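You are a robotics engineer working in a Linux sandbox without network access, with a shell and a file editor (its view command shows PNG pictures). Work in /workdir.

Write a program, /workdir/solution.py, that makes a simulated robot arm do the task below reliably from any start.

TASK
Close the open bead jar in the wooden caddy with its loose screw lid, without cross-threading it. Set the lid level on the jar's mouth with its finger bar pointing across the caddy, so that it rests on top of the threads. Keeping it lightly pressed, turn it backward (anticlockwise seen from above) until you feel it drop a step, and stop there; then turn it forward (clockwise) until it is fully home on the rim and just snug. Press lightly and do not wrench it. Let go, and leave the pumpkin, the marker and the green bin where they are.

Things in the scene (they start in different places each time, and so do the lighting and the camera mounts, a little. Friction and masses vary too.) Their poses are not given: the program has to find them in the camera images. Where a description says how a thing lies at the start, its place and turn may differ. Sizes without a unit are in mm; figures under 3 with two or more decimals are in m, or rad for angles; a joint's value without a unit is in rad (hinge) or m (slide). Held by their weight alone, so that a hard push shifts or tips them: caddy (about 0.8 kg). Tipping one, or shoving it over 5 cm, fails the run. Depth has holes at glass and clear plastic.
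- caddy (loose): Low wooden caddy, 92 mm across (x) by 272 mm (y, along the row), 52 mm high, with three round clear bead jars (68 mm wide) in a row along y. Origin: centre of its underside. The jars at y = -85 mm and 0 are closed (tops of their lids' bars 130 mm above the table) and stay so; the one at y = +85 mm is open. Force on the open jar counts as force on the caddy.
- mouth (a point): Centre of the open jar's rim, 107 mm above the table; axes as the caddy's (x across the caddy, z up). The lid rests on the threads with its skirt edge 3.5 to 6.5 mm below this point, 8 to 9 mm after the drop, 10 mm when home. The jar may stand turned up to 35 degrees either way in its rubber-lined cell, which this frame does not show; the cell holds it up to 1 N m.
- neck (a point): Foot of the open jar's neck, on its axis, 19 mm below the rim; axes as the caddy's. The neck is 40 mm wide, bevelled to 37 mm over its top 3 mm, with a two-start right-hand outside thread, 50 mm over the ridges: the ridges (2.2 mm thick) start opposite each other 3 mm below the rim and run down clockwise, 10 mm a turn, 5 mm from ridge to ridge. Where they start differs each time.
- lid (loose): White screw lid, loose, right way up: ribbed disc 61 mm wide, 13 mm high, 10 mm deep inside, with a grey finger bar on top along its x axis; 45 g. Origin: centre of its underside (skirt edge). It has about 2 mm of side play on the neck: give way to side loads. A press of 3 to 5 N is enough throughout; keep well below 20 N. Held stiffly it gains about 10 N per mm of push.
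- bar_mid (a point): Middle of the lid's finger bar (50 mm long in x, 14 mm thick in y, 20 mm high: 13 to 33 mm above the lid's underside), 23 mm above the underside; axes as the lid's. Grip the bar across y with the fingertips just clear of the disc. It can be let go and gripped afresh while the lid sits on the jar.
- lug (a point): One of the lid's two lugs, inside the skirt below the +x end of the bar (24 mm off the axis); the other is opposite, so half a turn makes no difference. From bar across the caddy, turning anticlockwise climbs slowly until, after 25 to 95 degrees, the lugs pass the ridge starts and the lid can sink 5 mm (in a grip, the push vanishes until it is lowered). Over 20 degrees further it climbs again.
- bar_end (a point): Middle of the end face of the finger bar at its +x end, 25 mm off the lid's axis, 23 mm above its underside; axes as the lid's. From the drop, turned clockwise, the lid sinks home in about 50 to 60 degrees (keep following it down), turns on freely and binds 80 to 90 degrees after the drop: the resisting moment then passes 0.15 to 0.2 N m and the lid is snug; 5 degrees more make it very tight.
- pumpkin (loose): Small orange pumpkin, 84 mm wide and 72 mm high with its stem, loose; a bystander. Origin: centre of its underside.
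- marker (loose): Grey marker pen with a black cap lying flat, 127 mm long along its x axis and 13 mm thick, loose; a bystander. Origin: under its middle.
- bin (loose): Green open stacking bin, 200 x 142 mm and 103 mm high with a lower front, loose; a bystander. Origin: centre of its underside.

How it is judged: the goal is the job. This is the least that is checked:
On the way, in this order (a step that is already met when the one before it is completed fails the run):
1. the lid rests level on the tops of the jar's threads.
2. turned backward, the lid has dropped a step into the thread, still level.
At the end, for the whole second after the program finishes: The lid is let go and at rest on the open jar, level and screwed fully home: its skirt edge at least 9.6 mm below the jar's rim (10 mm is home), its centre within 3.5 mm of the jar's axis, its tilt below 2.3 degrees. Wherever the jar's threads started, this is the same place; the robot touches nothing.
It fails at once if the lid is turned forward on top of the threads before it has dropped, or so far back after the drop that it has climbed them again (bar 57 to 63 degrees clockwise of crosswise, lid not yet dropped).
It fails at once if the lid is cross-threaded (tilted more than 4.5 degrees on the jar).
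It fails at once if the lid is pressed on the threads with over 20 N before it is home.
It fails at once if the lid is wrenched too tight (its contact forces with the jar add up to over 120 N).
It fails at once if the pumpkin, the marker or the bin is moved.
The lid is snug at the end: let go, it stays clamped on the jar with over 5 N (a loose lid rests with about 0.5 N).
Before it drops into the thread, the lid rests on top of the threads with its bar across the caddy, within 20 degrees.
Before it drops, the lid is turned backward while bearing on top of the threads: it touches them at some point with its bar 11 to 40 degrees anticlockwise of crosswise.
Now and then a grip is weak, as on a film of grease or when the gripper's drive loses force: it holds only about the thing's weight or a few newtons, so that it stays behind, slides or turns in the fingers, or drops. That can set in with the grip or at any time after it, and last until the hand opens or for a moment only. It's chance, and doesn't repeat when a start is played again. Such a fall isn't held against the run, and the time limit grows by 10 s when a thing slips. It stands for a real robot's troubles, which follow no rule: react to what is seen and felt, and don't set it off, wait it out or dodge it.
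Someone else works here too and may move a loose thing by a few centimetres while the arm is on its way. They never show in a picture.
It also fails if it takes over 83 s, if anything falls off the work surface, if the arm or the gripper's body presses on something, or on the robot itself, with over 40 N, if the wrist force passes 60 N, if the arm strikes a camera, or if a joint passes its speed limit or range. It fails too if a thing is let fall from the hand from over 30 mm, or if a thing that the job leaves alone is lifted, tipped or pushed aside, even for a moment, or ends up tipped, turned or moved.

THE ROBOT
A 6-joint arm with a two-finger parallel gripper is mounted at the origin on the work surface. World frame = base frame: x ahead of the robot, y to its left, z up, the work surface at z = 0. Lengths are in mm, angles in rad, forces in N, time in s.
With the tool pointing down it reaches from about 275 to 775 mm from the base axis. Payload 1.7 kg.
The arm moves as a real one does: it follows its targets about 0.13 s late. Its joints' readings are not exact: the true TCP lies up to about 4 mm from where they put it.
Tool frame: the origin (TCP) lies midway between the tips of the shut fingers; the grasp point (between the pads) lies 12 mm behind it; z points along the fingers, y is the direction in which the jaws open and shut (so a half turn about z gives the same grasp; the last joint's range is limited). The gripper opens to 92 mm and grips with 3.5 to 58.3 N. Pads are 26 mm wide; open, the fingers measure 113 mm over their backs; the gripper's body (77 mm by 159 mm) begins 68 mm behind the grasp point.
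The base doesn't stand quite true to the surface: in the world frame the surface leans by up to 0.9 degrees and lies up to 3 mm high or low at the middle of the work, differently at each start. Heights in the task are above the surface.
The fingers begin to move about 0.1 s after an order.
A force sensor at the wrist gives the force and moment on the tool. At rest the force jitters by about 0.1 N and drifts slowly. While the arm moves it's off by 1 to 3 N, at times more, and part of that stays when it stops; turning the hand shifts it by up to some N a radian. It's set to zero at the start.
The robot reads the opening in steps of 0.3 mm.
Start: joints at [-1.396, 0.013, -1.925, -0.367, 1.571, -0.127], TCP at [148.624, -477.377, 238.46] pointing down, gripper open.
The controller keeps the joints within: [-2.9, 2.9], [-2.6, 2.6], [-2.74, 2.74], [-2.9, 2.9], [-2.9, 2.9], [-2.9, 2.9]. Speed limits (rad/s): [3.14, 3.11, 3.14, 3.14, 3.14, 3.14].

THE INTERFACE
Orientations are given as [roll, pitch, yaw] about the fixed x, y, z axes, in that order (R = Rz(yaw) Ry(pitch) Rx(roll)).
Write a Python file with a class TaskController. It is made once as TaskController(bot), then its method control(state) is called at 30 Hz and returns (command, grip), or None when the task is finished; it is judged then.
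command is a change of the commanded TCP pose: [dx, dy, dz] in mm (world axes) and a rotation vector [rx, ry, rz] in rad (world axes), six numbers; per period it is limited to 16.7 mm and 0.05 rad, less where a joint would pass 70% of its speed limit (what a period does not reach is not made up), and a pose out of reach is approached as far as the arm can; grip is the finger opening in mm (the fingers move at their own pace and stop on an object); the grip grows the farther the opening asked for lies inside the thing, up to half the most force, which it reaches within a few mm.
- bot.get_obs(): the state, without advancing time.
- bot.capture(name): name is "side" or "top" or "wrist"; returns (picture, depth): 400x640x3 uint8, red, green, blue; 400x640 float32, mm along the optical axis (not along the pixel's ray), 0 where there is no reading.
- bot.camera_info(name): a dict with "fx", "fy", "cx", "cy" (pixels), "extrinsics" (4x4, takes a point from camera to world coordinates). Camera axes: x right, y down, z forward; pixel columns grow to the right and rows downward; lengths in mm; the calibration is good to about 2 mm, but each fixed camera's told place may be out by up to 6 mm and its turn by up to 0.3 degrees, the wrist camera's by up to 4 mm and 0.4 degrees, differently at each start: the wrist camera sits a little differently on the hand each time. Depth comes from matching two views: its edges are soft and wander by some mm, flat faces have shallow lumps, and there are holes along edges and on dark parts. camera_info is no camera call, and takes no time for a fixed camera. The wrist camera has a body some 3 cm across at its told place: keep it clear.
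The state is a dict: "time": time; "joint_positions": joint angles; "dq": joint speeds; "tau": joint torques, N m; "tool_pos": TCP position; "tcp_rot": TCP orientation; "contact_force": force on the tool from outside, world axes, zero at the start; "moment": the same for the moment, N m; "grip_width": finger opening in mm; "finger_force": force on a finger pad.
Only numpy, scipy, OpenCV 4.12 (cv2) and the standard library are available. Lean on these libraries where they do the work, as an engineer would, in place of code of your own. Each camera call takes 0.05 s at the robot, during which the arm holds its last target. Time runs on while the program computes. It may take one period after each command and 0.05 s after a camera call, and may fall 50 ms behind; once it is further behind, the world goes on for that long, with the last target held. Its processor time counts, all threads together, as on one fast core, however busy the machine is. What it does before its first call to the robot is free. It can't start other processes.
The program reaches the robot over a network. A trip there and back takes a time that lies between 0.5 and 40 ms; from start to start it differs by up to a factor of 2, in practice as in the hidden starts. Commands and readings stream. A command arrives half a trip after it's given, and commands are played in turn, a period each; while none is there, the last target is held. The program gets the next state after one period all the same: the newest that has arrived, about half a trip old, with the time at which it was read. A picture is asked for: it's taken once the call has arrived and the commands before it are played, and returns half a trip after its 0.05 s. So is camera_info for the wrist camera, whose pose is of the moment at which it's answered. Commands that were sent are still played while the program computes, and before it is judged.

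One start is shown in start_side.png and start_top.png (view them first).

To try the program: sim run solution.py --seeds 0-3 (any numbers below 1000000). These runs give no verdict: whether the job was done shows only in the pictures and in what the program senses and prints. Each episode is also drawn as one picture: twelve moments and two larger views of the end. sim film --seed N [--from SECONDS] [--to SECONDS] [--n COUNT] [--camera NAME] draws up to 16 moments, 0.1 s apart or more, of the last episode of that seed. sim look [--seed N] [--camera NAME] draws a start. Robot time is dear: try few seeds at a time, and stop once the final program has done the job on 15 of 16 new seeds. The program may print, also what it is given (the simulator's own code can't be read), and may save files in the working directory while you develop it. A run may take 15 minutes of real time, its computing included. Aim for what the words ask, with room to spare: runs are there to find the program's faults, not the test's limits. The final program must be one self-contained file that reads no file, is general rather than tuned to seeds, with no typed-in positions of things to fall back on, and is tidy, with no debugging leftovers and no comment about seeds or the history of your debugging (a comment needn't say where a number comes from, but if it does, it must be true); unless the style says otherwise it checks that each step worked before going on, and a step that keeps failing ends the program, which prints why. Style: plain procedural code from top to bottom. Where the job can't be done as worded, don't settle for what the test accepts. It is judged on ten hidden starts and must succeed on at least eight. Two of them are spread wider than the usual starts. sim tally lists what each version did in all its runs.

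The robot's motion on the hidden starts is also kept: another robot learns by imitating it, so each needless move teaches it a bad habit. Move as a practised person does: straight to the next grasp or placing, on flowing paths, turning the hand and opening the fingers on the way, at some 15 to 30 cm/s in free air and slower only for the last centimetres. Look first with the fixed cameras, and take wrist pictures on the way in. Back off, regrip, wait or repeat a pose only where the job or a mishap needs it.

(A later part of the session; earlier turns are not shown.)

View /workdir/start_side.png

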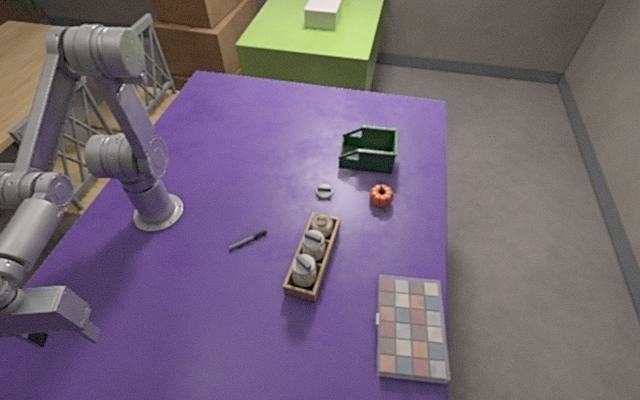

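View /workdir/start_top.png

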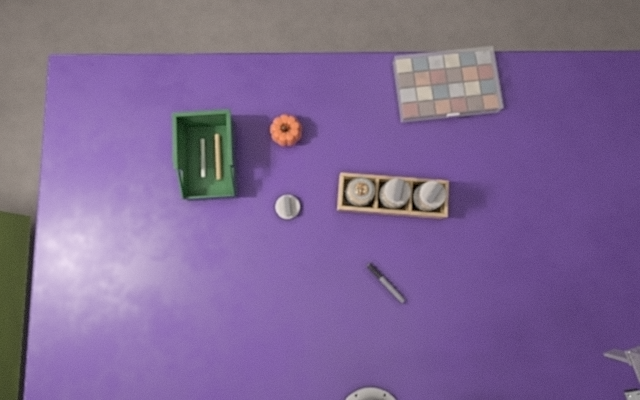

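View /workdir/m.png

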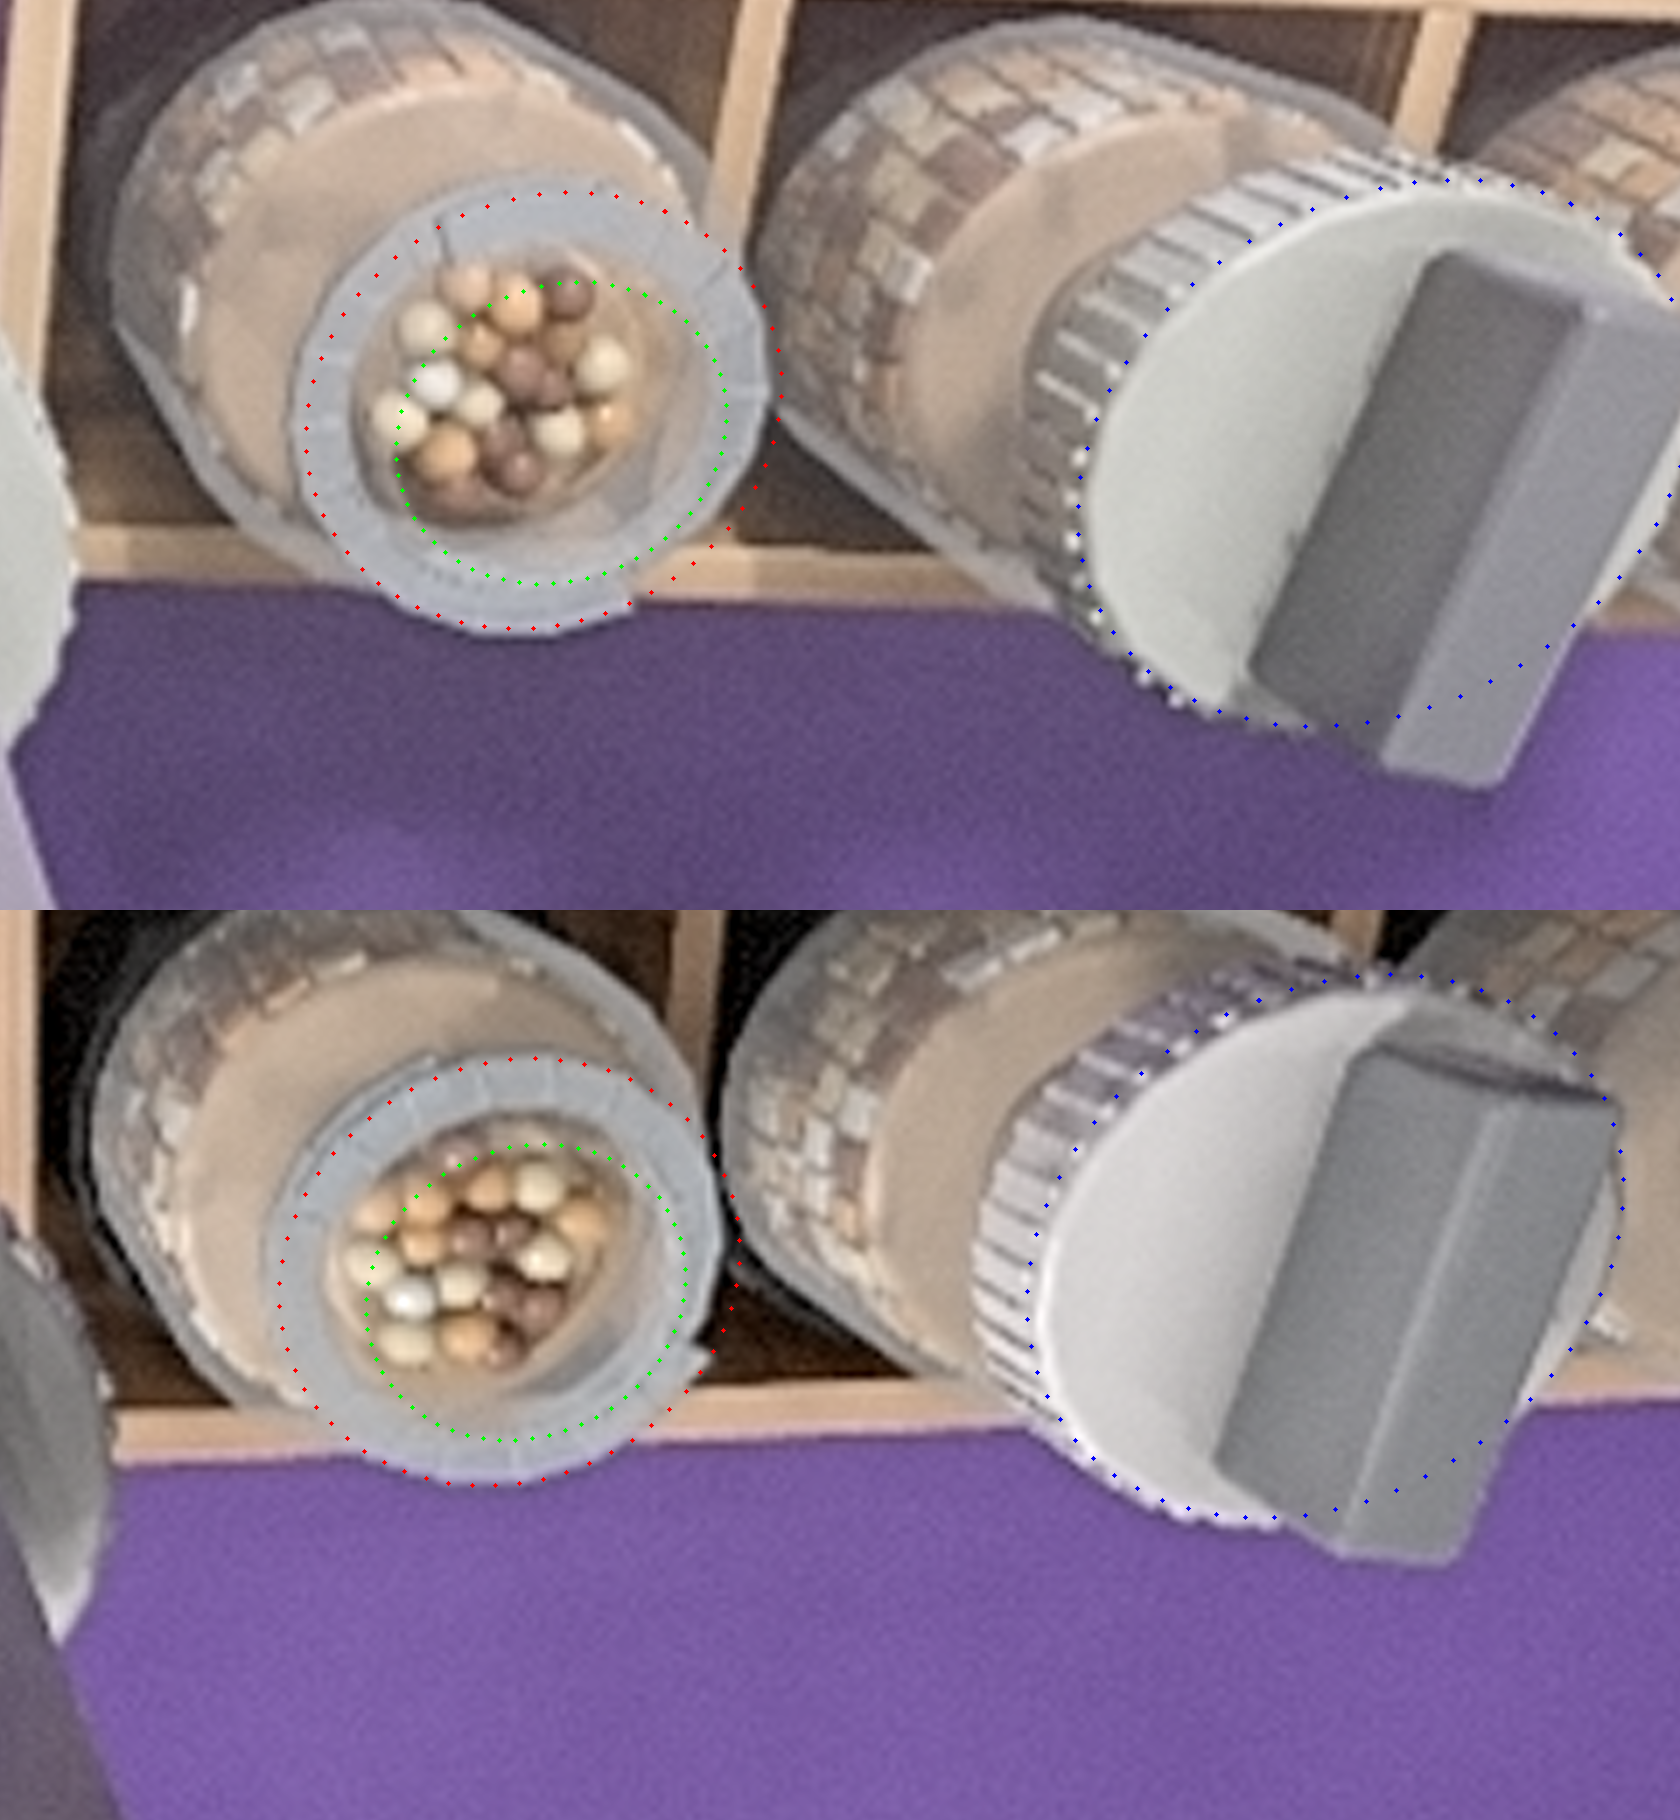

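```bash
cd /workdir; ls -la data/r*; rm $(ls data/r* | tail -1); python3 p.py 3
```

View /workdir/m.png

```text
-rw-r--r-- 1 agent agent 18379072 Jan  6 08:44 data/r5054833732718.pkl
-rw-r--r-- 1 agent agent 18431676 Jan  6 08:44 data/r5055387808994.pkl
-rw-r--r-- 1 agent agent 18338668 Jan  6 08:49 data/r5394703344071.pkl
-rw-r--r-- 1 agent agent 18333125 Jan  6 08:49 data/r5394914260472.pkl
-rw-r--r-- 1 agent agent 16545695 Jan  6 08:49 data/r5395014979664.pkl
-rw-r--r-- 1 agent agent 67108864 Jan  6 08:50 data/r5417186046362.pkl
```

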